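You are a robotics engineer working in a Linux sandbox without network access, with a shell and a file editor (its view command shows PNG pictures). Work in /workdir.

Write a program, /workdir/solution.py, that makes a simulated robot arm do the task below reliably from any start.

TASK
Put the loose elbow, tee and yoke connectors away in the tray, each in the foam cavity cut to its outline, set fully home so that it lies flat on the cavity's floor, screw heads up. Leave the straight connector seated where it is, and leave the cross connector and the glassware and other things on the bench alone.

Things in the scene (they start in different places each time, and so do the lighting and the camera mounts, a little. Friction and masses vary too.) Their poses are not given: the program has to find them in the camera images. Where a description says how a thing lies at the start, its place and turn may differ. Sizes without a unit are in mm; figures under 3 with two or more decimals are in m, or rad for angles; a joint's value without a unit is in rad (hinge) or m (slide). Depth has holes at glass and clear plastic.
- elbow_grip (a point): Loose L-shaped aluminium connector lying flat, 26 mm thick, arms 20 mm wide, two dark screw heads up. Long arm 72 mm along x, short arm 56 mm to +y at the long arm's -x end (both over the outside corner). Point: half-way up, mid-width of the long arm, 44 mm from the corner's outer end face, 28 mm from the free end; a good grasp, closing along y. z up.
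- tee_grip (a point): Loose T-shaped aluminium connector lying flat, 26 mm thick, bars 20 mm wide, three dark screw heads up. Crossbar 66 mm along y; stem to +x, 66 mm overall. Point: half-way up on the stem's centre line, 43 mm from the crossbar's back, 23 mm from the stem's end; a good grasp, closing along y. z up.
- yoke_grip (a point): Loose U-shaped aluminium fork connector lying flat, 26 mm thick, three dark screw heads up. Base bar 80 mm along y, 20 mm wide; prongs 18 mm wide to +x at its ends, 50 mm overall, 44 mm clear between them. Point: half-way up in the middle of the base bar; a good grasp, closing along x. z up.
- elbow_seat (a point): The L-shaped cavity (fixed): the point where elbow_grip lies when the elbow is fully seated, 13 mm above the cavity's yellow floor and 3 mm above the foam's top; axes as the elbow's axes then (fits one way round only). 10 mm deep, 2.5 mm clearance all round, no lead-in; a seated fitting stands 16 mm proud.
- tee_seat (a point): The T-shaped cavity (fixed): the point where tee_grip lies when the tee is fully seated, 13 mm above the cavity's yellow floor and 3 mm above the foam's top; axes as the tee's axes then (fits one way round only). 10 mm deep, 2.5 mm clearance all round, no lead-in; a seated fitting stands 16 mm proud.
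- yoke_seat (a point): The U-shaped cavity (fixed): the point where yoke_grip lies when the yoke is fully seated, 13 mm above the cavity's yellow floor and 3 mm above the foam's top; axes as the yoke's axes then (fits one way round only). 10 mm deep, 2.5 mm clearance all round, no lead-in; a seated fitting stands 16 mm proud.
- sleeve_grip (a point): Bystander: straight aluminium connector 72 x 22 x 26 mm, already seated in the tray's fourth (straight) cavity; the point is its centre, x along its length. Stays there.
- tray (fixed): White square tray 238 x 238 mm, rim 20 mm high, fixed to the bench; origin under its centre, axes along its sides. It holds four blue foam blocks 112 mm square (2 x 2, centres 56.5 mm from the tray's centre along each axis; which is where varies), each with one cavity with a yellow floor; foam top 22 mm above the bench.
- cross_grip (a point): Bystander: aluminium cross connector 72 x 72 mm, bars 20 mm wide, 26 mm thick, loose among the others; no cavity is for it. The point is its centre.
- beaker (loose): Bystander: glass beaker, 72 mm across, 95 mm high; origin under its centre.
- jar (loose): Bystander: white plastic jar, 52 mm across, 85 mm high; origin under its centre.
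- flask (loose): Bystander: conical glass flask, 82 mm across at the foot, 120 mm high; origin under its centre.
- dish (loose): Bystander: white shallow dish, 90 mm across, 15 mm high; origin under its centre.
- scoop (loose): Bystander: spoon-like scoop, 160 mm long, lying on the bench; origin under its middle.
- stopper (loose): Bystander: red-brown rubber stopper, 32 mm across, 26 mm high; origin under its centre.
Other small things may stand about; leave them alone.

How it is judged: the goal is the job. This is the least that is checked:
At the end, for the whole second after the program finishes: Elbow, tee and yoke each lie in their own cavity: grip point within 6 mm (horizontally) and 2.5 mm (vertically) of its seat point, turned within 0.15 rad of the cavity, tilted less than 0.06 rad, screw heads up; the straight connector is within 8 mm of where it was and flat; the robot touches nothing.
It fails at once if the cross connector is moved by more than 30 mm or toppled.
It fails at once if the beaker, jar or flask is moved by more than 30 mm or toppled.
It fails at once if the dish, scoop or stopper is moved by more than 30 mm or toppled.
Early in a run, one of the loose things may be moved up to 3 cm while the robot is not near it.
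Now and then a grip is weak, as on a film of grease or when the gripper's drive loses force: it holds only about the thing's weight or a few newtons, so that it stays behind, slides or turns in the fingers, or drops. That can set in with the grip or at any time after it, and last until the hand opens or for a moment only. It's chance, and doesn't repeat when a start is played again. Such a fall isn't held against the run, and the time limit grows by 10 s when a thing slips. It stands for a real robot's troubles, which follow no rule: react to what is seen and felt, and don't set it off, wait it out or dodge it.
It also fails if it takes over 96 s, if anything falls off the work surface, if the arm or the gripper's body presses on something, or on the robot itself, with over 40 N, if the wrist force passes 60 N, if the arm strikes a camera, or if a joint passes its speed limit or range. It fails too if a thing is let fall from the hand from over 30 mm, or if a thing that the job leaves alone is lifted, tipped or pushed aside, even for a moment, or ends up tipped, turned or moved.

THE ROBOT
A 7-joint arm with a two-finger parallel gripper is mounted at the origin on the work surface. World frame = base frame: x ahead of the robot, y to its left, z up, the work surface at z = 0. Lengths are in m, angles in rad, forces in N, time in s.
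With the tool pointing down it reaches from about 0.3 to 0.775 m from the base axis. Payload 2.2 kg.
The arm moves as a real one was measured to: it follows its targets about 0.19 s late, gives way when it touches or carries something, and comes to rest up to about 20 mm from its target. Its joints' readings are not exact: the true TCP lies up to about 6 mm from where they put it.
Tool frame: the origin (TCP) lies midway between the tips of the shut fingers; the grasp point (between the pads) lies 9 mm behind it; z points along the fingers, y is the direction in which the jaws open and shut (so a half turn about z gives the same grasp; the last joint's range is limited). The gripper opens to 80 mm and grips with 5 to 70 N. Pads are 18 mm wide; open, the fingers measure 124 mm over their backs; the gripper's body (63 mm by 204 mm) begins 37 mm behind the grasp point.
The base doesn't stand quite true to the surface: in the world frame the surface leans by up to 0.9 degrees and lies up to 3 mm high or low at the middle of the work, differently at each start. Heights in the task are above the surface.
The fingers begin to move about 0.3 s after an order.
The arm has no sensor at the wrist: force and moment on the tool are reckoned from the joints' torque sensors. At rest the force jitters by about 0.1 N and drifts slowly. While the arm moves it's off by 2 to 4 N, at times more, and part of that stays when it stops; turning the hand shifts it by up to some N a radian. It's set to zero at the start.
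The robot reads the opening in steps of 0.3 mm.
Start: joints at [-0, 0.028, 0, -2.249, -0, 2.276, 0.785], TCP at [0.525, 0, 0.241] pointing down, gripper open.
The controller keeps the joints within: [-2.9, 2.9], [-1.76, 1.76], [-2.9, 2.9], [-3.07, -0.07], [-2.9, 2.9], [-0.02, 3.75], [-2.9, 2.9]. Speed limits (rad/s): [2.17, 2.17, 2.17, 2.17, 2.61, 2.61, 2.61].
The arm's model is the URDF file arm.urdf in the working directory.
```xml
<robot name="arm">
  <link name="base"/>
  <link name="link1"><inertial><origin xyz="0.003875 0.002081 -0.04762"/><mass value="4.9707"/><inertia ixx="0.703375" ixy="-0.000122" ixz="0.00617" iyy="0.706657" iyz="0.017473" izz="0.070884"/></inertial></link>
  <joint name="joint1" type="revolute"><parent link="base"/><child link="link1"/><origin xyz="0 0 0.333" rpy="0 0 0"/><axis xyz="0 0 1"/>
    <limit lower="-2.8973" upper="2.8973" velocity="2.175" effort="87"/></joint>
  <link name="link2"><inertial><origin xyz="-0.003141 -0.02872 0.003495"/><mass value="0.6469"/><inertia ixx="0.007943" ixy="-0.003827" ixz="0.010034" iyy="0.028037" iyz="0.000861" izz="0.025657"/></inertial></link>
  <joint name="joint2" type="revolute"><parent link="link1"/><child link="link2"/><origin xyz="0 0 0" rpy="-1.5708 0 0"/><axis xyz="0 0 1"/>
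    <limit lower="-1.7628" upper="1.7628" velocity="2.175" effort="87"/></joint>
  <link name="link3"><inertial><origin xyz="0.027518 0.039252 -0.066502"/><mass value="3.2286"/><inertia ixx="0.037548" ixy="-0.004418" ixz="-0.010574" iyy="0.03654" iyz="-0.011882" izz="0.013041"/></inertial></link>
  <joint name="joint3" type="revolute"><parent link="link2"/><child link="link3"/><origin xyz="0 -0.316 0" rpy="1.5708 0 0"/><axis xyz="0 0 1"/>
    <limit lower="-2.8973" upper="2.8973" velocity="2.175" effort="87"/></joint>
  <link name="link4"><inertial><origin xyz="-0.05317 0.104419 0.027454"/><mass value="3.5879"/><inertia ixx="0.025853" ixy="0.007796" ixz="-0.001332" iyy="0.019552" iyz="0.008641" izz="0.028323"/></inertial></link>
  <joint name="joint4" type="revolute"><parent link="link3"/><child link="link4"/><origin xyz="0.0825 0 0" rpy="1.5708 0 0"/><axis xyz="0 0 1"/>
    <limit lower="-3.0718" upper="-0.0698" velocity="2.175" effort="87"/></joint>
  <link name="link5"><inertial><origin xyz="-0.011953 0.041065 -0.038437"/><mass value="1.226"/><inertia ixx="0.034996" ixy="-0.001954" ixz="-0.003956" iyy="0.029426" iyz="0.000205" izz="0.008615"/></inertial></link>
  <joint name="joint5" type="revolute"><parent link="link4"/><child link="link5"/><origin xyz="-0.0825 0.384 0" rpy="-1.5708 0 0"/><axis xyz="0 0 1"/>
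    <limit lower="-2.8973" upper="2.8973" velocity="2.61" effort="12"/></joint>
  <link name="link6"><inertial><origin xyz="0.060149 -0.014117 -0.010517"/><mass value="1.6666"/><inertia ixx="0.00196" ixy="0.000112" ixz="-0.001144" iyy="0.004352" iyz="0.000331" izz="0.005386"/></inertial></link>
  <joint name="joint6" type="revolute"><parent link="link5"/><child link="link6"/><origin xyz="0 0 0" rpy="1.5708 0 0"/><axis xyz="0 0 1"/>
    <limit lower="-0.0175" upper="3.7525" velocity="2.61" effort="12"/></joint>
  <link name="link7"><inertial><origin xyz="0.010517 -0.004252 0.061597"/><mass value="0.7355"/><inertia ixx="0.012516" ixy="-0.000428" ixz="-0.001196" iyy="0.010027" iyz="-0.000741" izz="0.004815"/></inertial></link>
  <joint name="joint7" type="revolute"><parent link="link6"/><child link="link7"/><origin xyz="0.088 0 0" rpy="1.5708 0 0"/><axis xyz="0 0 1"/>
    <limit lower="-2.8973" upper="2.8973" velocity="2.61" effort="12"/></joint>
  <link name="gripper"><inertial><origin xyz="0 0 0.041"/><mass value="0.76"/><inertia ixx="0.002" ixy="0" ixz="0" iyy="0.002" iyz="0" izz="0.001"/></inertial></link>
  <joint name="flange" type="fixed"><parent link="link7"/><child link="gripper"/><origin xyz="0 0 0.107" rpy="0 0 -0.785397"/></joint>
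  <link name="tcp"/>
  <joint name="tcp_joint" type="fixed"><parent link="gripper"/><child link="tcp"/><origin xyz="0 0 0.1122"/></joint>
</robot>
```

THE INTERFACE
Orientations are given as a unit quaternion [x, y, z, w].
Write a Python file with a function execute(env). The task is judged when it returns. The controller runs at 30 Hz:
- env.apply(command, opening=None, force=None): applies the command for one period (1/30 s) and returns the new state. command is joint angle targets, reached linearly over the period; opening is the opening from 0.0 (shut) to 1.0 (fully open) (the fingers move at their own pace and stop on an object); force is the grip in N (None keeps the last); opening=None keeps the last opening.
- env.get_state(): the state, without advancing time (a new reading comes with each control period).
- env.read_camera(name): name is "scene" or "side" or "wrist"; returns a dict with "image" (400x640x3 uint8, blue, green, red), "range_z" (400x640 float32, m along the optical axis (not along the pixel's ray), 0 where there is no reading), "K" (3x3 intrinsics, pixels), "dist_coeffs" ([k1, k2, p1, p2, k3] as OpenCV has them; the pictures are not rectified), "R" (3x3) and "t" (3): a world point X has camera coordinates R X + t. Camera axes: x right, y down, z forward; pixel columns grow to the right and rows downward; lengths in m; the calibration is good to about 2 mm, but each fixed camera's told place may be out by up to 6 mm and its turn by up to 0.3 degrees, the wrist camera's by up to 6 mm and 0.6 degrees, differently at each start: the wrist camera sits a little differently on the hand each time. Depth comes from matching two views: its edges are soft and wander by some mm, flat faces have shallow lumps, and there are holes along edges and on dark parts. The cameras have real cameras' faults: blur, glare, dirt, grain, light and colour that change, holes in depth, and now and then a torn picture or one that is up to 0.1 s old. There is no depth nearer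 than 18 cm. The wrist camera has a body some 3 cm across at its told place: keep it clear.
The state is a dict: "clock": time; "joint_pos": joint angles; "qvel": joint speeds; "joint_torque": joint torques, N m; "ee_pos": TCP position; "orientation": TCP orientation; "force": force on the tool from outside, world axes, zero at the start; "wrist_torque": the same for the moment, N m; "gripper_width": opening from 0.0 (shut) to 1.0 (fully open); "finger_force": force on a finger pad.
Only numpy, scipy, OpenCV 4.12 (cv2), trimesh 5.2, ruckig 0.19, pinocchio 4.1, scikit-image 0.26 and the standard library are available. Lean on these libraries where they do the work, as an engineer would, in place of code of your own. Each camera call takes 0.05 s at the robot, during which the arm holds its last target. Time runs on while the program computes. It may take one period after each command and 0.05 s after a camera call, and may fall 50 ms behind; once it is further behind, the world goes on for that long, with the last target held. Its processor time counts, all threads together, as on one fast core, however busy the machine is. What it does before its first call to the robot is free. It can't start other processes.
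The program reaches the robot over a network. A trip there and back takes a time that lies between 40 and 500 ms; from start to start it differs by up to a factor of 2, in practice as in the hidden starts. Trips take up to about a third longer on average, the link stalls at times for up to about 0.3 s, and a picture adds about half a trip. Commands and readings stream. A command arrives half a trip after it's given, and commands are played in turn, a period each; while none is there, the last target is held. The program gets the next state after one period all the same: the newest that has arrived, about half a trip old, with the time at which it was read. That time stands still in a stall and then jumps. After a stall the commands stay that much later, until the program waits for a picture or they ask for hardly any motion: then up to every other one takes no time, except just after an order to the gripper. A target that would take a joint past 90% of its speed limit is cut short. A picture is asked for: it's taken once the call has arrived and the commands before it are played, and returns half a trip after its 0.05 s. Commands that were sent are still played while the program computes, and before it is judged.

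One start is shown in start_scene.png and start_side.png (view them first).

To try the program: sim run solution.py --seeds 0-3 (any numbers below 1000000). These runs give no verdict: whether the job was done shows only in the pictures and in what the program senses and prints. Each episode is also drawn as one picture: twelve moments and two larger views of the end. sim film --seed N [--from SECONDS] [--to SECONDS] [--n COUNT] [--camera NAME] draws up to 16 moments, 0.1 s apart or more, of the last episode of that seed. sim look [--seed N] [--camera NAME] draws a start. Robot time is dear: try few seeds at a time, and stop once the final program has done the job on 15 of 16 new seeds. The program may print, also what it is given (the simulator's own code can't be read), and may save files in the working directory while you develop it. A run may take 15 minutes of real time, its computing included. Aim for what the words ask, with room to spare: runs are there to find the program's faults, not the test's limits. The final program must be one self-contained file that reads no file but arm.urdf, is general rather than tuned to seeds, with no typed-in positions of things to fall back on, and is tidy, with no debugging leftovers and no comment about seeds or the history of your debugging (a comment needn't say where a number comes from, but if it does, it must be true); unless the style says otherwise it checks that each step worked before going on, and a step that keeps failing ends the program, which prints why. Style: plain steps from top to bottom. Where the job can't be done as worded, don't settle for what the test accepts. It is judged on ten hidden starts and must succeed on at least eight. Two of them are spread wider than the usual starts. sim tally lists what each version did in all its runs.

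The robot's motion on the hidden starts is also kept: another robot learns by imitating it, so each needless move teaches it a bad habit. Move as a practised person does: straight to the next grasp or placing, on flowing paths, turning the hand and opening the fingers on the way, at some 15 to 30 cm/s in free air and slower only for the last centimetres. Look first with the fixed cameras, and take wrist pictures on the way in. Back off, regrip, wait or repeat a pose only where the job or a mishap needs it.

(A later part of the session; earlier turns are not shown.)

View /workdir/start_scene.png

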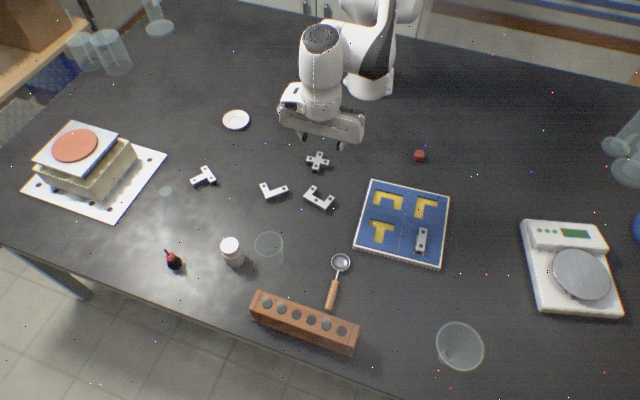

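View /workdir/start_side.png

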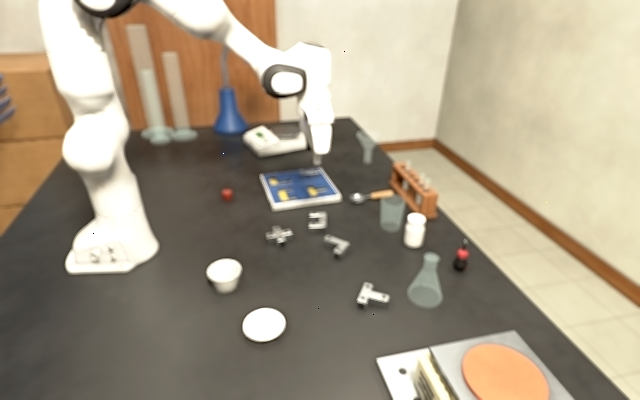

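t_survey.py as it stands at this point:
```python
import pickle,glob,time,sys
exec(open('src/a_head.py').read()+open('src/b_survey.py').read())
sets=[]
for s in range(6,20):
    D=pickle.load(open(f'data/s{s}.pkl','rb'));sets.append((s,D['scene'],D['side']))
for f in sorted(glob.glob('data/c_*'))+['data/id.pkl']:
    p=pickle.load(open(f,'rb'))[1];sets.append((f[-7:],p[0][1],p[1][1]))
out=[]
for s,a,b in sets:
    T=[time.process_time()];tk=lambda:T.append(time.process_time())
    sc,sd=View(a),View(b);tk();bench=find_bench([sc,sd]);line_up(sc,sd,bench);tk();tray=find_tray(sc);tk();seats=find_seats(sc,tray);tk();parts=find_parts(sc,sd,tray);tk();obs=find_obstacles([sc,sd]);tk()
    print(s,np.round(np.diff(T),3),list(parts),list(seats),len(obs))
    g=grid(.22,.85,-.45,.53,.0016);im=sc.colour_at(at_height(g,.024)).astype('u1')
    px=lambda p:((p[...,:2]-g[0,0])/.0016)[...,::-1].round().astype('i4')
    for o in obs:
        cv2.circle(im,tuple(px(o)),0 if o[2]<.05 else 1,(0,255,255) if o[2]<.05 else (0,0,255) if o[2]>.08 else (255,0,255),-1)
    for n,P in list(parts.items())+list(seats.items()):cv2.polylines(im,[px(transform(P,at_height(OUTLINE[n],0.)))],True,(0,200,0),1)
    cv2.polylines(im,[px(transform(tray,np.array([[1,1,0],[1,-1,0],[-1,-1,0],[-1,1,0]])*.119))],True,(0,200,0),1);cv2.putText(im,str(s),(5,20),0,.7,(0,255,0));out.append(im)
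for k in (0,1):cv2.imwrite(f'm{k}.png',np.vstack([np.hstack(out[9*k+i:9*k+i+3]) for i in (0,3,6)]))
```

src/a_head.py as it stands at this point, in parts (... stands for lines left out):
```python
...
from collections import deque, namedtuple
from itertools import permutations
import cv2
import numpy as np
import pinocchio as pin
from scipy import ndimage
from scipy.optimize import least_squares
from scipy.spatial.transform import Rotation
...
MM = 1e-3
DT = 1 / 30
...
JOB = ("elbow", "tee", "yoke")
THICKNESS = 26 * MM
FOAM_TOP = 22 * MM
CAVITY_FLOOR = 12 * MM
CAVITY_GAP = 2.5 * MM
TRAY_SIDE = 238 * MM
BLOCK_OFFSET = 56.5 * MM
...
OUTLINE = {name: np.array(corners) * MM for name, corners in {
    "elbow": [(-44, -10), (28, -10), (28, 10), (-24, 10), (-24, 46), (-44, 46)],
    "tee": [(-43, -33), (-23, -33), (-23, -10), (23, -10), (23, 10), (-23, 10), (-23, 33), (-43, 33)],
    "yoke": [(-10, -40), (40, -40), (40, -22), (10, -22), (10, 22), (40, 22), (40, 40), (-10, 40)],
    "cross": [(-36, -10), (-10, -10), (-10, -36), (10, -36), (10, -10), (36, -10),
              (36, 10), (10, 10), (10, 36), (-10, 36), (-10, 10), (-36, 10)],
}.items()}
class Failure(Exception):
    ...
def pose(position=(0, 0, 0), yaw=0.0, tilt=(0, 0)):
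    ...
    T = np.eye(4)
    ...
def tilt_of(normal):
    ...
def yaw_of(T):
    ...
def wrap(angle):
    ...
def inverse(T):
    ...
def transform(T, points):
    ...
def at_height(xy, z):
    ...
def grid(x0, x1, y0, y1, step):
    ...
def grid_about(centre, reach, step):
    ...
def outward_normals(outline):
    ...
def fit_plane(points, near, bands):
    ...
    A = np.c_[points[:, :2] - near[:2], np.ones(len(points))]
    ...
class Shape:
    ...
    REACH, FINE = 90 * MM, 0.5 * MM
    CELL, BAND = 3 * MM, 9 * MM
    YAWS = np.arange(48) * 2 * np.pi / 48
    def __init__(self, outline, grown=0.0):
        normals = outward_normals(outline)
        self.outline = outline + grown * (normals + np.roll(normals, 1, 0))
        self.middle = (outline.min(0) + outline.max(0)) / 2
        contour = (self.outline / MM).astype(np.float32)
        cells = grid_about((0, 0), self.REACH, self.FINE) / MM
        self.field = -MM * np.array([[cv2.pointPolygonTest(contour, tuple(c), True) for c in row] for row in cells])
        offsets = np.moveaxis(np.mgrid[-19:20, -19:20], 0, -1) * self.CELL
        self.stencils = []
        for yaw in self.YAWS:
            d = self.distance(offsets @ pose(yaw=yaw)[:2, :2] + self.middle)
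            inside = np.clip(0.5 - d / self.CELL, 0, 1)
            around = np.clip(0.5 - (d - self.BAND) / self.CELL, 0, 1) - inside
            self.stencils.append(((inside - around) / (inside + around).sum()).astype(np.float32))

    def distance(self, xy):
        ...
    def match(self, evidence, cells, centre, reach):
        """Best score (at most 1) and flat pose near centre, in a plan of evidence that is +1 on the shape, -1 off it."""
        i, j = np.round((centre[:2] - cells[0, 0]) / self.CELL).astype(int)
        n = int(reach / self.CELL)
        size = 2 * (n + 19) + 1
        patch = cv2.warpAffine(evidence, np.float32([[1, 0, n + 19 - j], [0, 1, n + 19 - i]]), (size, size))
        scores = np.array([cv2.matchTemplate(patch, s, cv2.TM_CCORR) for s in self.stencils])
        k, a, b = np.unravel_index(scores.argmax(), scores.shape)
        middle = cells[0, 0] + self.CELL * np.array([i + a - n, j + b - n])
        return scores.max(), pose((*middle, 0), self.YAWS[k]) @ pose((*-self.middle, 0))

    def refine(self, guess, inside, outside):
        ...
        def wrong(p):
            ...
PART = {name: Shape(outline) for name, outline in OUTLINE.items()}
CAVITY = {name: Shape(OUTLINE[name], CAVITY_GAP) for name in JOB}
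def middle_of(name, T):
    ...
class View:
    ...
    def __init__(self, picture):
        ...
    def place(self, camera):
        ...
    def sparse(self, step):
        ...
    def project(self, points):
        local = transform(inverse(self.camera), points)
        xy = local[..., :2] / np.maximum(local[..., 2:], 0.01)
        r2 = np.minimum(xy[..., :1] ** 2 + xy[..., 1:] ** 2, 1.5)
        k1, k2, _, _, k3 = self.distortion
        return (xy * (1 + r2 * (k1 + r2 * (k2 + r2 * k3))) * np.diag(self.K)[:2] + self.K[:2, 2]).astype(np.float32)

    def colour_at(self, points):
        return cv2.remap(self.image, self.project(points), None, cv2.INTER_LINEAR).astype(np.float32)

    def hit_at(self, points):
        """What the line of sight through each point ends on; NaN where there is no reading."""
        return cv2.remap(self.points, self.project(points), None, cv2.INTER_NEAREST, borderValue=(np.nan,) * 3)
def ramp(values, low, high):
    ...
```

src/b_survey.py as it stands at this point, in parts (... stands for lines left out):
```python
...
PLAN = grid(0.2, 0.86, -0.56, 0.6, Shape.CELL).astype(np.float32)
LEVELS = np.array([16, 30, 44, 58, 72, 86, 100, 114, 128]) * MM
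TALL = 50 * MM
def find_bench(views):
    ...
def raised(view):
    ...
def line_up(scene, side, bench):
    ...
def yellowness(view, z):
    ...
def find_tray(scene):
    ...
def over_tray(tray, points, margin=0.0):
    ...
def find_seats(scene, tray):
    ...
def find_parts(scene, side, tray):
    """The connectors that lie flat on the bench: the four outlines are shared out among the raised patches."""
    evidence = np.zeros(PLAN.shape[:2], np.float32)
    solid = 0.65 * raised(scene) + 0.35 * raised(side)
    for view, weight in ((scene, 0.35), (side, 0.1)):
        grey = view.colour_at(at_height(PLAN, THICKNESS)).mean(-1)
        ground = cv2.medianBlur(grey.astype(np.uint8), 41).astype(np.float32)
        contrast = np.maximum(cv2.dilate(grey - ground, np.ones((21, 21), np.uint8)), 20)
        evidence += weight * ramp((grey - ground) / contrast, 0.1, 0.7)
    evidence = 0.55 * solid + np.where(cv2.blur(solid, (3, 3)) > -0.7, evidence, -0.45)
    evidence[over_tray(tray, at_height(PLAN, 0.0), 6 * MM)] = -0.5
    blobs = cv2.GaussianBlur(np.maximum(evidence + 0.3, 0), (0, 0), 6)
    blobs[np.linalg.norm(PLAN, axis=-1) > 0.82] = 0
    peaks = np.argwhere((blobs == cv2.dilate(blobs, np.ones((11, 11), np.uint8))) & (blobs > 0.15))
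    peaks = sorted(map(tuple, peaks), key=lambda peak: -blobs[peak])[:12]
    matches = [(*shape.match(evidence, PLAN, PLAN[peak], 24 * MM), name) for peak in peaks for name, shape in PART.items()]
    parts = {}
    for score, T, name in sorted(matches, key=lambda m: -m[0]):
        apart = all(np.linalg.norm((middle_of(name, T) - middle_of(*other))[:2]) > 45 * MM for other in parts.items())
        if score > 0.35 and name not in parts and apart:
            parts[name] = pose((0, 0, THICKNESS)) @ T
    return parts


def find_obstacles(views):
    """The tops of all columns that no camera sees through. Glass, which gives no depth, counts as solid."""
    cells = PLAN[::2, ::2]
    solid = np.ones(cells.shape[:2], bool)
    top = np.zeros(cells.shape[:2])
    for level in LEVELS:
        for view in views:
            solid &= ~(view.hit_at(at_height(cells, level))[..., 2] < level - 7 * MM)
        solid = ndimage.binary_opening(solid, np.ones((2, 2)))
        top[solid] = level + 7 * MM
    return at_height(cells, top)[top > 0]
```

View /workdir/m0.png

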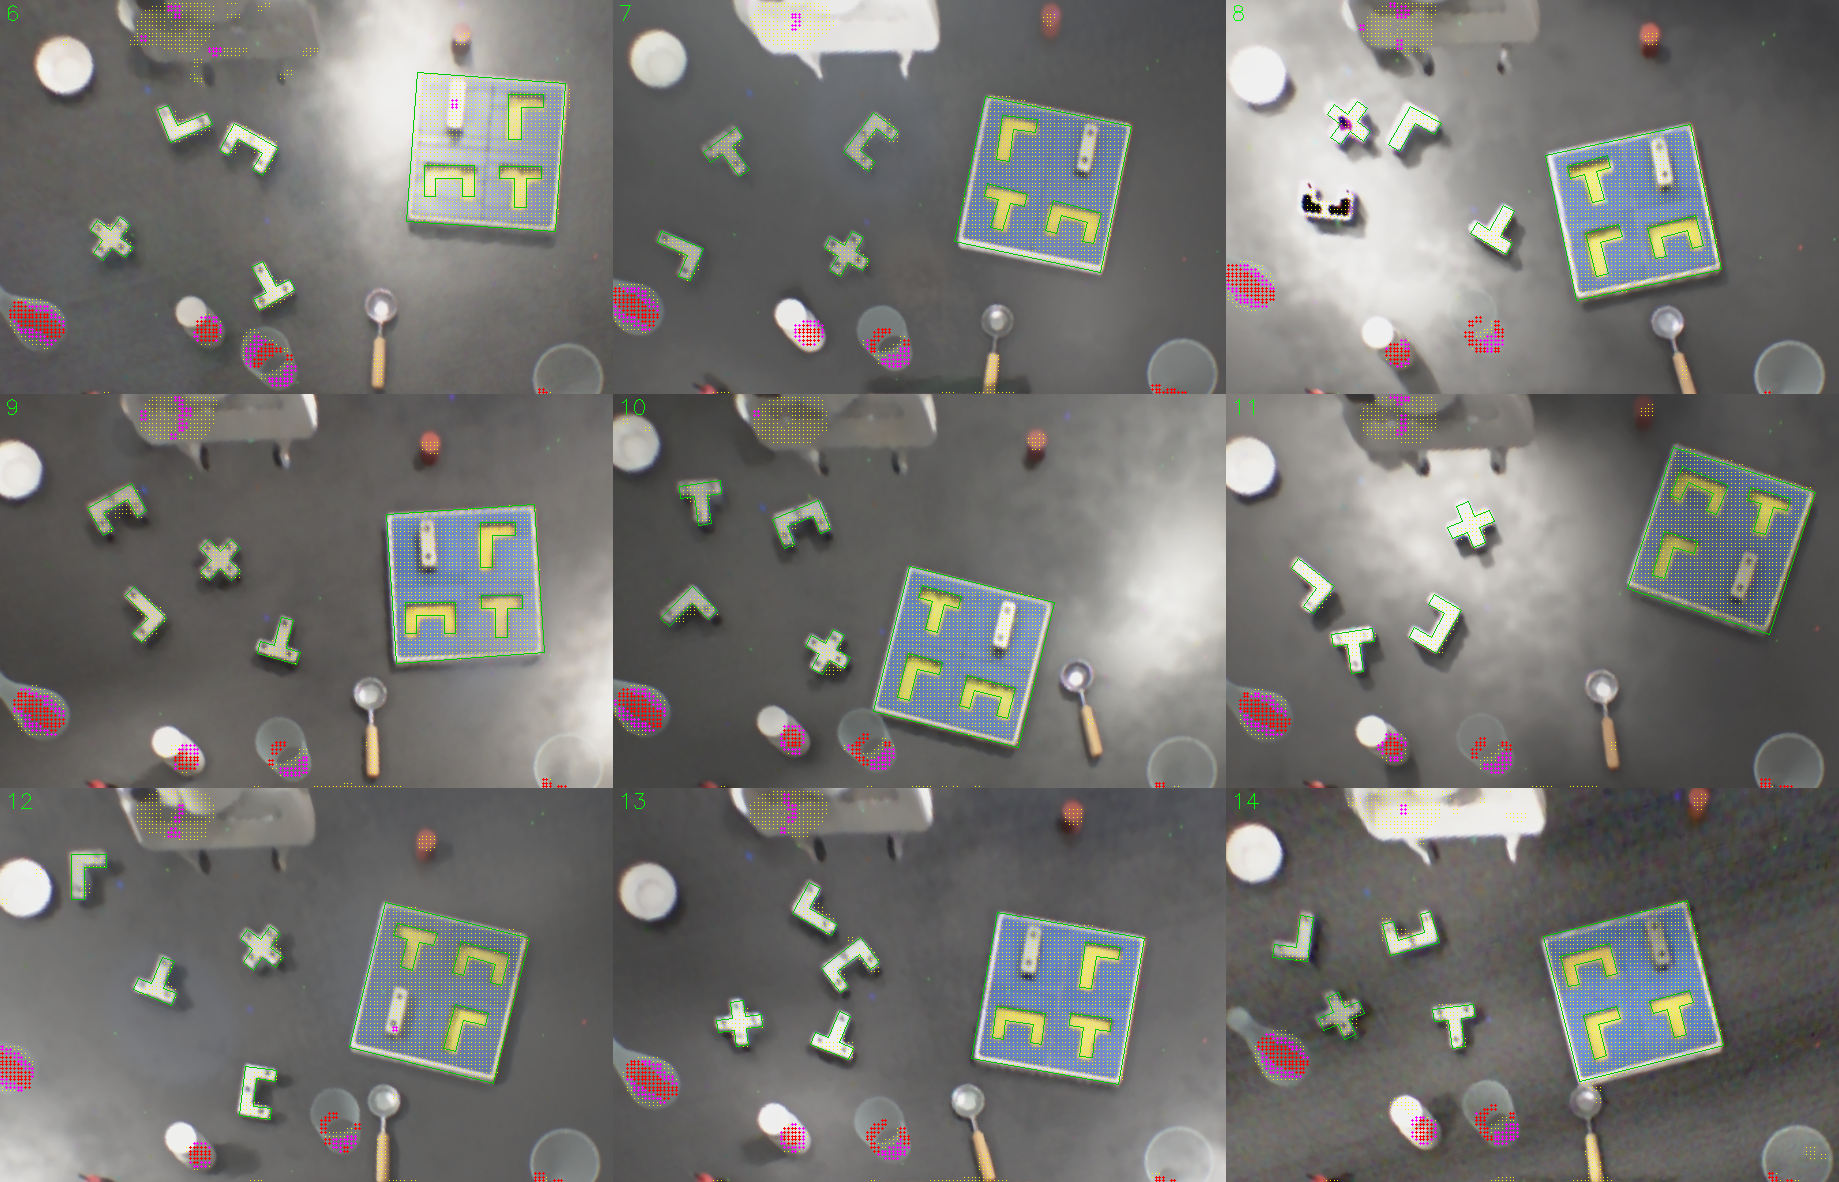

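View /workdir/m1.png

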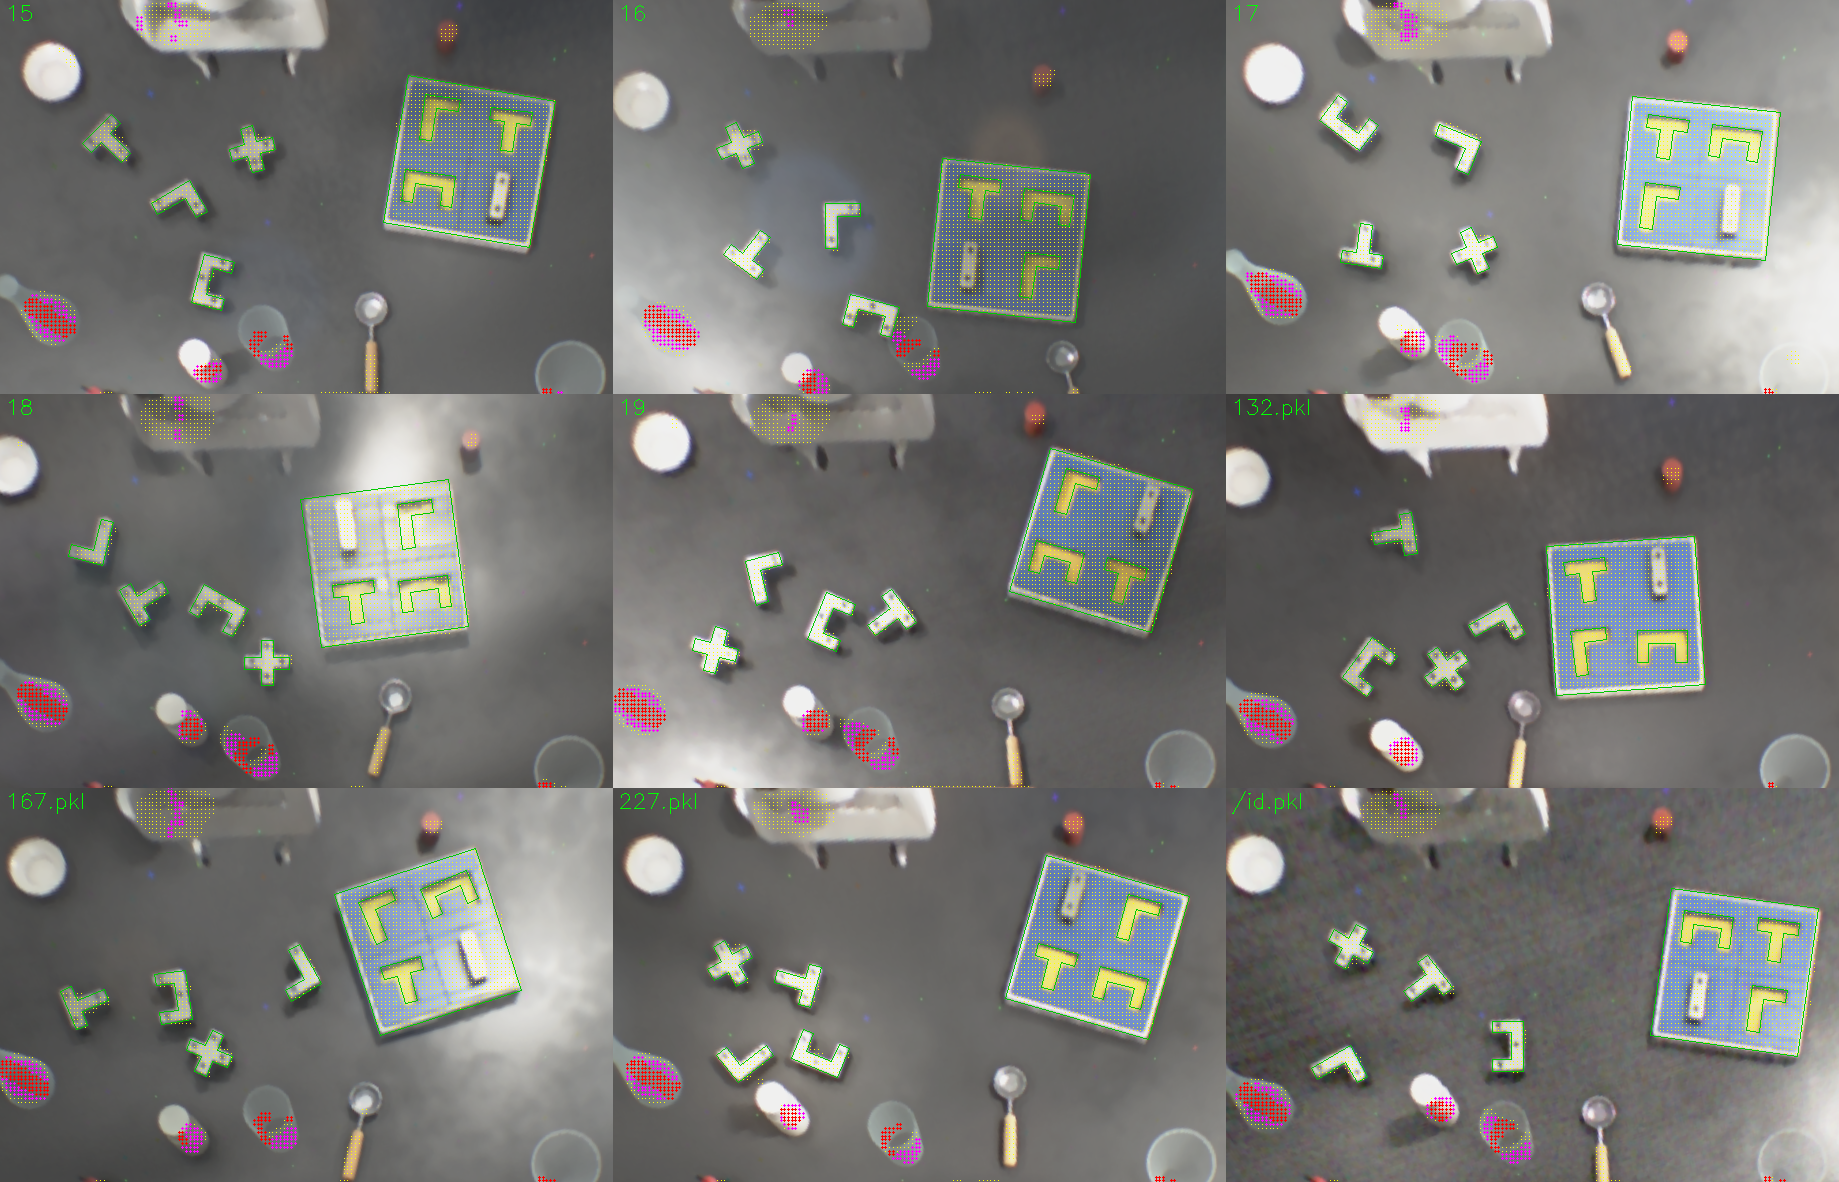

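```bash
cd /workdir; python - <<'E'
import re
s=open('src/a_head.py').read()
s=s.replace("""        self.stencils = []
""","""        stencils = []
""").replace("""            self.stencils.append(((inside - around) / (inside + around).sum()).astype(np.float32))
""","""            stencils.append((inside - around).ravel() / (inside + around).sum())
        self.stencils = np.float32(stencils)
""").replace("""        scores = np.array([cv2.matchTemplate(patch, s, cv2.TM_CCORR) for s in self.stencils])
        k, a, b = np.unravel_index(scores.argmax(), scores.shape)
""","""        scores = np.lib.stride_tricks.sliding_window_view(patch, (39, 39)).reshape(-1, 39 * 39) @ self.stencils.T
        a, b, k = np.unravel_index(scores.argmax(), (2 * n + 1, 2 * n + 1, len(self.YAWS)))
""")
open('src/a_head.py','w').write(s)
s=open('src/b_survey.py').read()
a=s.index("    evidence = np.zeros(PLAN.shape[:2], np.float32)\n    solid");b=s.index("    evidence[over_tray")
s=s[:a]+'''    solid, bright, trust = np.zeros((3, *PLAN.shape[:2]), np.float32)
    for view, weight in ((scene, 0.7), (side, 0.3)):
        weight = weight * (view.hit_at(at_height(PLAN, THICKNESS))[..., 2] < 55 * MM)
        grey = view.colour_at(at_height(PLAN, THICKNESS)).mean(-1)
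        grey -= cv2.medianBlur(grey.astype(np.uint8), 41)
        contrast = np.maximum(cv2.dilate(grey, np.ones((21, 21), np.uint8)), 20)
        solid += weight * raised(view)
        bright += weight * ramp(grey / contrast, 0.1, 0.7)
        trust += weight
    bright = np.where(cv2.blur(solid, (3, 3)) > -0.7, bright, -trust)
    evidence = (0.55 * solid + 0.45 * bright) / np.maximum(trust, 0.3)
'''+s[b:]
s=s.replace('''    top = np.zeros(cells.shape[:2])
    for level in LEVELS:
        for view in views:
            solid &= ~(view.hit_at(at_height(cells, level))[..., 2] < level - 7 * MM)
''','''    top = np.zeros(cells.shape[:2])
    heights = [np.where(view.glass(), np.nan, view.points[..., 2]) for view in views]
    for level in LEVELS:
        for view, height in zip(views, heights):
            solid &= ~(view.sample(height, at_height(cells, level)) < level - 7 * MM)
''')
open('src/b_survey.py','w').write(s)
s=open('src/a_head.py').read()
a=s.index("    def colour_at");b=s.index("def ramp")
s=s[:a]+'''    def sample(self, layer, points):
        return cv2.remap(layer, self.project(points), None, cv2.INTER_NEAREST, borderValue=(np.nan,) * 3)

    def hit_at(self, points):
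        """What the line of sight through each point ends on; NaN where there is no reading."""
        return self.sample(self.points, points)

    def colour_at(self, points):
        return cv2.remap(self.image, self.project(points), None, cv2.INTER_LINEAR).astype(np.float32)

    def glass(self):
        """The large holes in the depth, with whatever shows through an open top."""
        holes = cv2.morphologyEx(np.uint8(self.depth == 0), cv2.MORPH_OPEN, np.ones((5, 5), np.uint8))
        for contour in cv2.findContours(holes, cv2.RETR_EXTERNAL, cv2.CHAIN_APPROX_SIMPLE)[0]:
            if 300 < cv2.contourArea(contour) < 3000:
                cv2.fillConvexPoly(holes, cv2.convexHull(contour), 1)
        return holes > 0


'''+s[b:]
open('src/a_head.py','w').write(s)
E
cat > src/c_arm.py <<'E'
# ---------------------------------------------------------------- the arm

# The hand frame is the tool frame turned upright: origin at the TCP, x towards the wrist camera, z up.
UPRIGHT = np.diag([1.0, -1.0, -1.0, 1.0])

# The arm's springs, dampers, friction and standing torque errors, fitted to recordings of its motion.
JOINT_SPRING = np.diag([40.0, 30, 50, 25, 35, 25, 10])
JOINT_DAMPER = np.diag([4.0, 6, 5, 5, 3, 2, 1])
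FLANGE_SPRING = np.diag([400.0, 400, 400, 15, 15, 15])
FLANGE_DAMPER = np.diag([37.0, 37, 37, 2, 2, 2])
FRICTION = np.array([0.97, -0.57, 0.83, 0.46, 0.83, 0.72, 0.54])
FRICTION_PER_LOAD = np.array([0, 0.051, 0, 0.024, 0, 0, 0])
TORQUE_BIAS = np.array([-0.32, -1.74, 0.03, 1.04, -0.02, -0.09, -0.04])

JOINT_LOW = np.array([-2.86, -1.72, -2.86, -3.03, -2.86, 0.02, -2.86])
JOINT_HIGH = np.array([2.86, 1.72, 2.86, -0.11, 2.86, 3.71, 2.86])
LAST_JOINT_LIMIT = 2.74
MAX_OPENING = 80 * MM


class Arm:
    """Follows stations (x, y, z, yaw, tilt x, tilt y, joint 3) of the hand, given in the bench frame.

    The arm is soft and its joints stick, so each target is set ahead of the wanted joint angles by just
    what the springs need to overcome damping, friction and the load.
    """

    def __init__(self, env, model):
        self.env, self.model, self.data = env, model, model.createData()
        self.tcp, self.flange = model.getFrameId("tcp"), model.getFrameId("gripper")
        self.state = env.get_state()
        self.q = np.array(self.state["joint_pos"], float)
        self.recent = deque([self.q] * 14, maxlen=14)
        self.push = np.zeros(7)
        self.bench = np.eye(4)
        self.reading_error = np.zeros(7)
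        self.load = 0.0
        self.opening, self.force = MAX_OPENING, 20.0
        self.station = self.station_for(self.hand_at(self.q), 0.0)

    def tool_in_world(self, q):
        pin.framesForwardKinematics(self.model, self.data, q)
        return self.data.oMf[self.tcp].homogeneous

    def hand_at(self, q):
        return inverse(self.bench) @ self.tool_in_world(q + self.reading_error) @ UPRIGHT

    @property
    def hand(self):
        return self.hand_at(np.array(self.state["joint_pos"]))

    @property
    def width(self):
        return self.state["gripper_width"] * MAX_OPENING

    @staticmethod
    def station_for(hand, near_yaw, swivel=0.0):
        return np.r_[hand[:3, 3], near_yaw + wrap(yaw_of(hand) - near_yaw), tilt_of(hand[:3, 2]), swivel]

    @staticmethod
    def hand_for(station):
        return pose(station[:3], station[3], station[4:6])

    def reframe(self, bench, reading_error):
        """Take up a better calibration without moving."""
        self.bench, self.reading_error = bench, reading_error
        self.station = self.station_for(self.hand_at(self.q), self.station[3], self.station[6])

    def jacobian(self, q, frame):
        return pin.computeFrameJacobian(self.model, self.data, q, frame, pin.LOCAL_WORLD_ALIGNED)

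    def solve(self, station, q, rounds=3):
        """Joint angles for a station, starting from q; None if there are none within the joints' ranges."""
        goal = self.bench @ self.hand_for(station) @ UPRIGHT
        q = q + self.reading_error
        q[2] = station[6]
        others = [0, 1, 3, 4, 5, 6]
        for _ in range(rounds):
            T = self.tool_in_world(q)
            error = np.r_[goal[:3, 3] - T[:3, 3], pin.log3(goal[:3, :3] @ T[:3, :3].T)]
            step = np.linalg.solve(self.jacobian(q, self.tcp)[:, others], error)
            q[others] += step / max(1, np.abs(step).max() / 0.5)
        q -= self.reading_error
        return q if np.abs(error).max() < 1e-3 and np.all((q > JOINT_LOW) & (q < JOINT_HIGH)) else None

    def reach(self, hand, yaw):
        """The station for a hand pose with this unwrapped yaw; the elbow swings out if the last joint needs it."""
        bearing = np.arctan2(hand[1, 3], hand[0, 3])
        last = np.pi / 4 + bearing - yaw
        if abs(last) > LAST_JOINT_LIMIT + 0.45:
            return None
        for swivel in (0, 0.2, -0.2, 0.4, -0.4, 0.6, -0.6, 0.8, -0.8):
            station = self.station_for(hand, yaw, swivel)
            q = self.solve(station, np.array([bearing - swivel, 0.4, swivel, -2.1, 0, 2.5, last]), rounds=8)
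            if q is not None and abs(q[6]) < LAST_JOINT_LIMIT:
                return station
        return None

    def step(self, station):
        q = self.solve(station, self.q)
        if q is None:
            raise Failure(f"the path leaves the arm's reach at {np.round(station[:4], 3)}")
        speed = (q - self.q) / DT
        self.q, self.station = q, station
        self.recent.append(q)
        # Readings come late, so a joint counts as off only if it is outside all that was lately asked of it.
        read = np.array(self.state["joint_pos"])
        off = np.clip(read, np.min(self.recent, 0), np.max(self.recent, 0)) - read
        self.push += 0.4 * (np.clip(speed / 0.006 + off / 0.0012, -1, 1) - self.push)
        friction = FRICTION + FRICTION_PER_LOAD * np.abs(pin.computeGeneralizedGravity(self.model, self.data, q))
        J = self.jacobian(q, self.flange)
        torque = (TORQUE_BIAS + np.maximum(friction, 0.4) * self.push + self.load * J[2]
                  + (JOINT_DAMPER + J.T @ FLANGE_DAMPER @ J) @ speed)
        target = q + np.linalg.solve(JOINT_SPRING + J.T @ FLANGE_SPRING @ J, torque)
        self.state = self.env.apply(np.clip(target, JOINT_LOW, JOINT_HIGH), self.opening / MAX_OPENING, self.force)

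    def wait(self, seconds, until=lambda: False):
        """Hold the station for at most this long; True if the condition came about."""
        for _ in range(round(seconds / DT)):
            if until():
                return True
            self.step(self.station)
        return until()

    def follow(self, path, stop=lambda: False):
        """Follow a path; False if the condition stopped it, in which case the arm has been braked smoothly."""
        for i, station in enumerate(path):
            if stop():
                for ahead in i - 1 + np.cumsum(np.linspace(0.9, 0.1, 6)):
                    self.step(np.array([np.interp(ahead, np.arange(len(path)), column) for column in path.T]))
                return False
            self.step(station)
        return True

    def picture(self, name):
        view = View(self.env.read_camera(name))
        self.state = self.env.get_state()
        return view


E
cat > src/d_wrist.py <<'E'
# ---------------------------------------------------------------- the wrist camera

# Landmarks on the fingers' outline in the depth picture, in the hand frame, measured by touch and from many views.
TIP_X, TIP_Z = 9.0 * MM, 3.4 * MM
FINGER_BACK, FINGER_BACK_Z = 13.3 * MM, 8.7 * MM


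def camera_from_fingers(view, mount, width):
    """The shift and roll of the camera on the hand that fit the fingers' outline; None if that is unclear.

    The fingers are too near to have depth, so they show as crisp holes. The left finger's pad and the right
    finger's back are the edges that no stereo shadow touches.
    """
    hole = cv2.medianBlur(np.uint8(view.depth == 0), 3)
    tops = 400 - np.argmin(hole[::-1], axis=0)
    if np.sum(tops < 372) < 200:
        return None
    top = int(np.median(tops[tops < 372]))

    def landmarks(p):
        camera = pose(p[:3] * MM) @ mount @ pose(yaw=p[3] / 100)
        points = transform(inverse(camera), np.array([[TIP_X, width / 2, TIP_Z], [TIP_X, -width / 2 - 6 * MM, TIP_Z],
                                                      [TIP_X, -width / 2 - FINGER_BACK, FINGER_BACK_Z]]))
        return points[:, :2] / points[:, 2:] * np.diag(view.K)[:2] + view.K[:2, 2]

    edges, rows = [], np.arange(top + 5, top + 26)
    for column, slope in zip(landmarks(np.zeros(4))[[0, 2], 0].astype(int), (0, 0.72)):
        start = column - 60
        edge = start + np.argmin(hole[rows, start:], axis=1) - 0.5 - slope * (rows - top - 15)
        if np.std(edge) > 1.5 or edge.min() < start + 5:
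            return None
        edges.append(edge.mean())
    left, right = (tops[int(u) - 65:int(u) - 20] - 0.5 for u in edges)
    if max(np.std(left), np.std(right)) > 1:
        return None
    seen = np.r_[edges, left.mean(), right.mean()]
    p = least_squares(lambda p: landmarks(p)[[0, 2, 0, 1], [0, 0, 1, 1]] - seen, np.zeros(4), xtol=1e-3).x
    return p if np.abs(p[:3]).max() < 14 and abs(p[3]) < 2.5 else None


E
cat > t_wrist.py <<'E'
import pickle,glob,time,sys
exec(''.join(open(f'src/{n}.py').read() for n in ('a_head','b_survey','c_arm','d_wrist')))
np.set_printoptions(precision=2,suppress=True,linewidth=160)
model=pin.buildModelFromUrdf('arm.urdf')
class Env:
    def __init__(s,st):s.st=st
    def get_state(s):return s.st
PS=[]
for s in range(6,20):
    D=pickle.load(open(f'data/s{s}.pkl','rb'));arm=Arm(Env(D['s']),model);v=View(D['wrist']);mount=inverse(arm.hand)@v.told
    p=camera_from_fingers(v,mount,.048);print(s,p)
    if p is not None:PS.append(p)
print(np.mean(PS,0),np.std(PS,0))
for f in sorted(glob.glob('data/k_*')):
    log,pics=pickle.load(open(f,'rb'));print(f)
    sc,sd=View(pics[0][1]),View(pics[1][1]);bench=find_bench([sc,sd]);line_up(sc,sd,bench);tray=find_tray(sc);seats=find_seats(sc,tray)
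    res={n:[] for n in JOB}
    arm=Arm(Env(pics[2][3]),model);mount=inverse(arm.hand)@View(pics[2][1]).told
    ps=[camera_from_fingers(View(p[1]),mount,.044) for p in pics[2:]];print(*ps);p=np.median([p for p in ps if p is not None],0)
    for n,c,a,b,i in pics[2:]:
        arm=Arm(Env(b),model);arm.bench=bench.copy();v=View(c);q=np.array(b['joint_pos']);m=pose(p[:3]*MM)@mount@pose(yaw=p[3]/100)
        for it in range(2):
            v.place(arm.hand_at(q)@m);P=v.sparse(5);P=P[over_tray(tray,P,-.012)];pl=fit_plane(P,arm.hand[:3,3],np.array([8,4,2,1.5])*MM)
            if it==0:
                J=arm.jacobian(q,arm.tcp)[3:5,4:6];arm.reading_error[4:6]-=np.linalg.solve(J,tilt_of(pl[:3,2]))
        arm.bench=arm.bench@pose((0,0,pl[2,3]-FOAM_TOP));v.place(arm.hand_at(q)@m);P=v.sparse(1)
        for n in JOB:
            cells=grid_about(seats[n][:3,3],.1,Shape.CELL);ev=ramp(-v.hit_at(at_height(cells,FOAM_TOP))[...,2],-.021,-.016)
            sc_,T=CAVITY[n].match(ev,cells,middle_of(n,seats[n]),.02)
            if sc_<.7:continue
            Q=P[np.linalg.norm(P[:,:2]-T[:2,3],axis=1)<.075]
            t0=time.time();T,bad=CAVITY[n].refine(T,Q[Q[:,2]<FOAM_TOP-.007],Q[abs(Q[:,2]-FOAM_TOP)<.003])
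            res[n].append(np.r_[log[i-1][1][2:]*[1e3,1],middle_of(n,T)[:2]*1e3,yaw_of(T)*1e3,sc_,bad,arm.reading_error[4:6]*1e3,pl[2,3]*1e3,(time.time()-t0)*1e3])
    for n in JOB:
        print(n,middle_of(n,seats[n])[:2]*1e3);print(np.array(res[n]))
E
export OMP_NUM_THREADS=1 OPENBLAS_NUM_THREADS=1; python t_survey.py | cut -c1-100; python t_wrist.py
```

View /workdir/m0.png

```text
6 [0.038 0.026 0.03  0.022 0.045 0.015] ['tee', 'cross', 'yoke', 'elbow'] ['elbow', 'tee', 'yoke'] 2
7 [0.006 0.024 0.029 0.024 0.046 0.014] ['elbow', 'cross', 'tee', 'yoke'] ['elbow', 'tee', 'yoke'] 2
8 [0.006 0.023 0.027 0.021 0.043 0.013] ['tee', 'cross', 'elbow', 'yoke'] ['elbow', 'tee', 'yoke'] 2
9 [0.006 0.022 0.027 0.021 0.042 0.014] ['tee', 'cross', 'elbow', 'yoke'] ['elbow', 'tee', 'yoke'] 2
10 [0.005 0.022 0.027 0.021 0.043 0.014] ['cross', 'yoke', 'tee', 'elbow'] ['elbow', 'tee', 'yoke'] 
11 [0.006 0.022 0.027 0.021 0.044 0.014] ['elbow', 'tee', 'cross', 'yoke'] ['elbow', 'tee', 'yoke'] 
12 [0.006 0.024 0.028 0.022 0.043 0.014] ['yoke', 'tee', 'cross', 'elbow'] ['elbow', 'tee', 'yoke'] 
13 [0.005 0.023 0.028 0.022 0.043 0.014] ['cross', 'tee', 'yoke', 'elbow'] ['elbow', 'tee', 'yoke'] 
14 [0.006 0.022 0.027 0.02  0.042 0.014] ['tee', 'cross', 'yoke', 'elbow'] ['elbow', 'tee', 'yoke'] 
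15 [0.006 0.022 0.027 0.02  0.041 0.013] ['elbow', 'yoke', 'cross', 'tee'] ['elbow', 'tee', 'yoke'] 
16 [0.005 0.022 0.027 0.021 0.041 0.014] ['tee', 'elbow', 'cross', 'yoke'] ['elbow', 'tee', 'yoke'] 
17 [0.005 0.023 0.028 0.022 0.043 0.015] ['cross', 'elbow', 'tee', 'yoke'] ['elbow', 'tee', 'yoke'] 
18 [0.005 0.023 0.028 0.023 0.047 0.016] ['tee', 'cross', 'yoke', 'elbow'] ['elbow', 'tee', 'yoke'] 
19 [0.006 0.024 0.029 0.023 0.045 0.016] ['yoke', 'cross', 'tee', 'elbow'] ['elbow', 'tee', 'yoke'] 
132.pkl [0.005 0.024 0.028 0.023 0.046 0.014] ['yoke', 'elbow', 'cross', 'tee'] ['elbow', 'tee', 'yo
167.pkl [0.006 0.023 0.029 0.022 0.045 0.015] ['cross', 'tee', 'elbow', 'yoke'] ['elbow', 'tee', 'yo
227.pkl [0.005 0.023 0.028 0.023 0.045 0.014] ['yoke', 'elbow', 'cross', 'tee'] ['elbow', 'tee', 'yo
/id.pkl [0.005 0.024 0.029 0.022 0.045 0.015] ['yoke', 'tee', 'cross', 'elbow'] ['elbow', 'tee', 'yo
6 [-1.43  1.15 -5.44  0.89]
7 [-1.31 -2.1  -2.38  0.47]
8 [ 0.1  -2.33 -2.43 -0.76]
9 [-1.03  1.75 -2.6   0.29]
10 [ 2.54 -4.27  1.16  0.91]
11 [ 3.52  1.23  0.38 -0.56]
12 [-3.37 -0.97 -4.51  0.51]
13 [-1.1   2.24 -3.69 -0.05]
14 [ 0.68  0.43 -3.28  0.8 ]
15 [-2.48 -5.73 -4.35  0.44]
16 [ 1.46 -1.72 -4.62  0.04]
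17 [-4.93 -1.44 -4.37 -0.47]
18 [ 2.53  0.58 -4.71  0.05]
19 [ 0.95 -3.06 -0.65 -0.54]
[-0.28 -1.02 -2.96  0.14] [2.32 2.29 1.95 0.54]
data/k_0.1078.pkl
[-4.81 -1.37 -4.21 -0.4 ] [-4.8  -1.38 -4.22 -0.42] None [-4.76 -1.34 -4.14 -0.45] None [-4.75 -1.36 -4.16 -0.42]
elbow [551. 244.]
[[ 200.      0.35  549.36  244.39 -124.5     0.88    0.     31.53    2.15   23.28   12.88]
 [ 200.      1.9   549.63  243.31 -124.72    0.86    0.     29.06   -2.2    22.89   11.93]
 [ 150.      3.2   551.13  243.68 -118.92    0.86    0.     24.5    -1.26   23.11   11.73]]
tee [440. 253.]
[[ 240.     -1.2   438.38  258.87 -129.36    0.87    0.     26.07    4.16   23.41   14.35]
 [ 150.     -1.2   438.19  259.13 -123.01    0.77    0.     27.37    3.62   23.54   14.34]
 [ 200.      0.35  437.25  258.9  -119.52    0.79    0.     31.53    2.15   23.28   11.48]
 [ 200.      1.9   437.37  257.15 -123.05    0.86    0.     29.06   -2.2    22.89   14.13]
 [ 140.      1.9   437.21  257.25 -121.48    0.84    0.     29.35   -2.01   23.06   14.3 ]]
yoke [449. 364.]
[[ 240.     -1.2   452.27  371.45 -130.47    0.86    0.     26.07    4.16   23.41   11.29]
 [ 200.      0.35  451.08  371.67 -118.52    0.86    0.     31.53    2.15   23.28   14.78]]
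data/k_0.1144.pkl
[-0.82  2.43 -3.45  0.15] [-0.69  2.48 -3.29  0.11] [-0.83  2.43 -3.43  0.09] [-0.8   2.45 -3.38  0.1 ] [-0.91  2.37 -3.57  0.17] [-0.85  2.43 -3.44  0.08]
elbow [506. 328.]
[[ 240.     -1.2   513.6   334.96 -201.18    0.82    0.     34.12    4.92   24.56    9.49]
 [ 150.     -1.2   514.66  335.1  -201.15    0.72    0.     36.68    4.19   24.15   11.35]
 [ 200.      0.35  511.79  333.71 -204.51    0.83    0.     36.71   -5.6    23.4    12.53]]
tee [617. 310.]
[[ 240.     -1.2   624.89  311.78 -208.86    0.85    0.     34.12    4.92   24.56   10.48]
 [ 150.     -1.2   625.07  311.79 -202.8     0.84    0.     36.68    4.19   24.15   14.15]
 [ 200.      1.9   622.51  309.87 -199.82    0.83    0.     24.15   -6.23   23.33   12.22]
 [ 150.      3.2   624.96  310.74 -190.3     0.77    0.     22.04    1.44   23.9    12.34]
 [ 140.      1.9   622.69  310.03 -193.51    0.82    0.     24.02   -5.98   23.19   15.95]]
yoke [599. 199.]
[[ 200.      0.35  599.21  200.85 -212.72    0.83    0.     36.71   -5.6    23.4    12.27]
 [ 200.      1.9   600.83  199.56 -185.4     0.8     0.     24.15   -6.23   23.33    8.87]
 [ 150.      3.2   602.64  199.98 -195.98    0.83    0.     22.04    1.44   23.9    13.04]]
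data/k_0.1617.pkl
[-4.88  1.38  2.18 -0.42] [-4.69  1.46  2.35 -0.33] None None [-4.78  1.44  2.3  -0.4 ] None
elbow [575. 415.]
[[ 240.     -1.2   581.85  419.63 -183.33    0.87    0.     31.42   -1.5    20.06   12.89]
 [ 150.     -1.2   581.97  419.58 -183.4     0.85    0.     32.69   -2.29   19.92   13.63]
 [ 200.      1.9   581.58  418.26 -184.63    0.81    0.     30.63   -0.31   20.06   14.29]
 [ 150.      3.2   582.88  418.75 -181.2     0.77    0.     34.4    -1.2    20.02   11.71]
 [ 140.      1.9   582.18  418.34 -177.93    0.81    0.     32.45   -0.16   20.09   15.48]]
tee [464. 430.]
[[ 240.     -1.2   470.29  440.14 -183.75    0.83    0.     31.42   -1.5    20.06   10.7 ]
 [ 200.      0.35  469.57  439.59 -180.84    0.84    0.     30.34   -1.41   20.01   12.36]]
yoke [446. 319.]
[[ 240.     -1.2   450.08  328.74 -179.92    0.83    0.     31.42   -1.5    20.06   12.23]
 [ 150.     -1.2   449.94  328.66 -187.9     0.78    0.     32.69   -2.29   19.92   13.08]
 [ 200.      0.35  448.73  328.04 -199.92    0.74    0.     30.34   -1.41   20.01   10.18]
 [ 200.      1.9   449.85  327.05 -173.49    0.83    0.     30.63   -0.31   20.06   12.16]
 [ 140.      1.9   450.2   327.3  -179.4     0.83    0.     32.45   -0.16   20.09   14.94]]
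```

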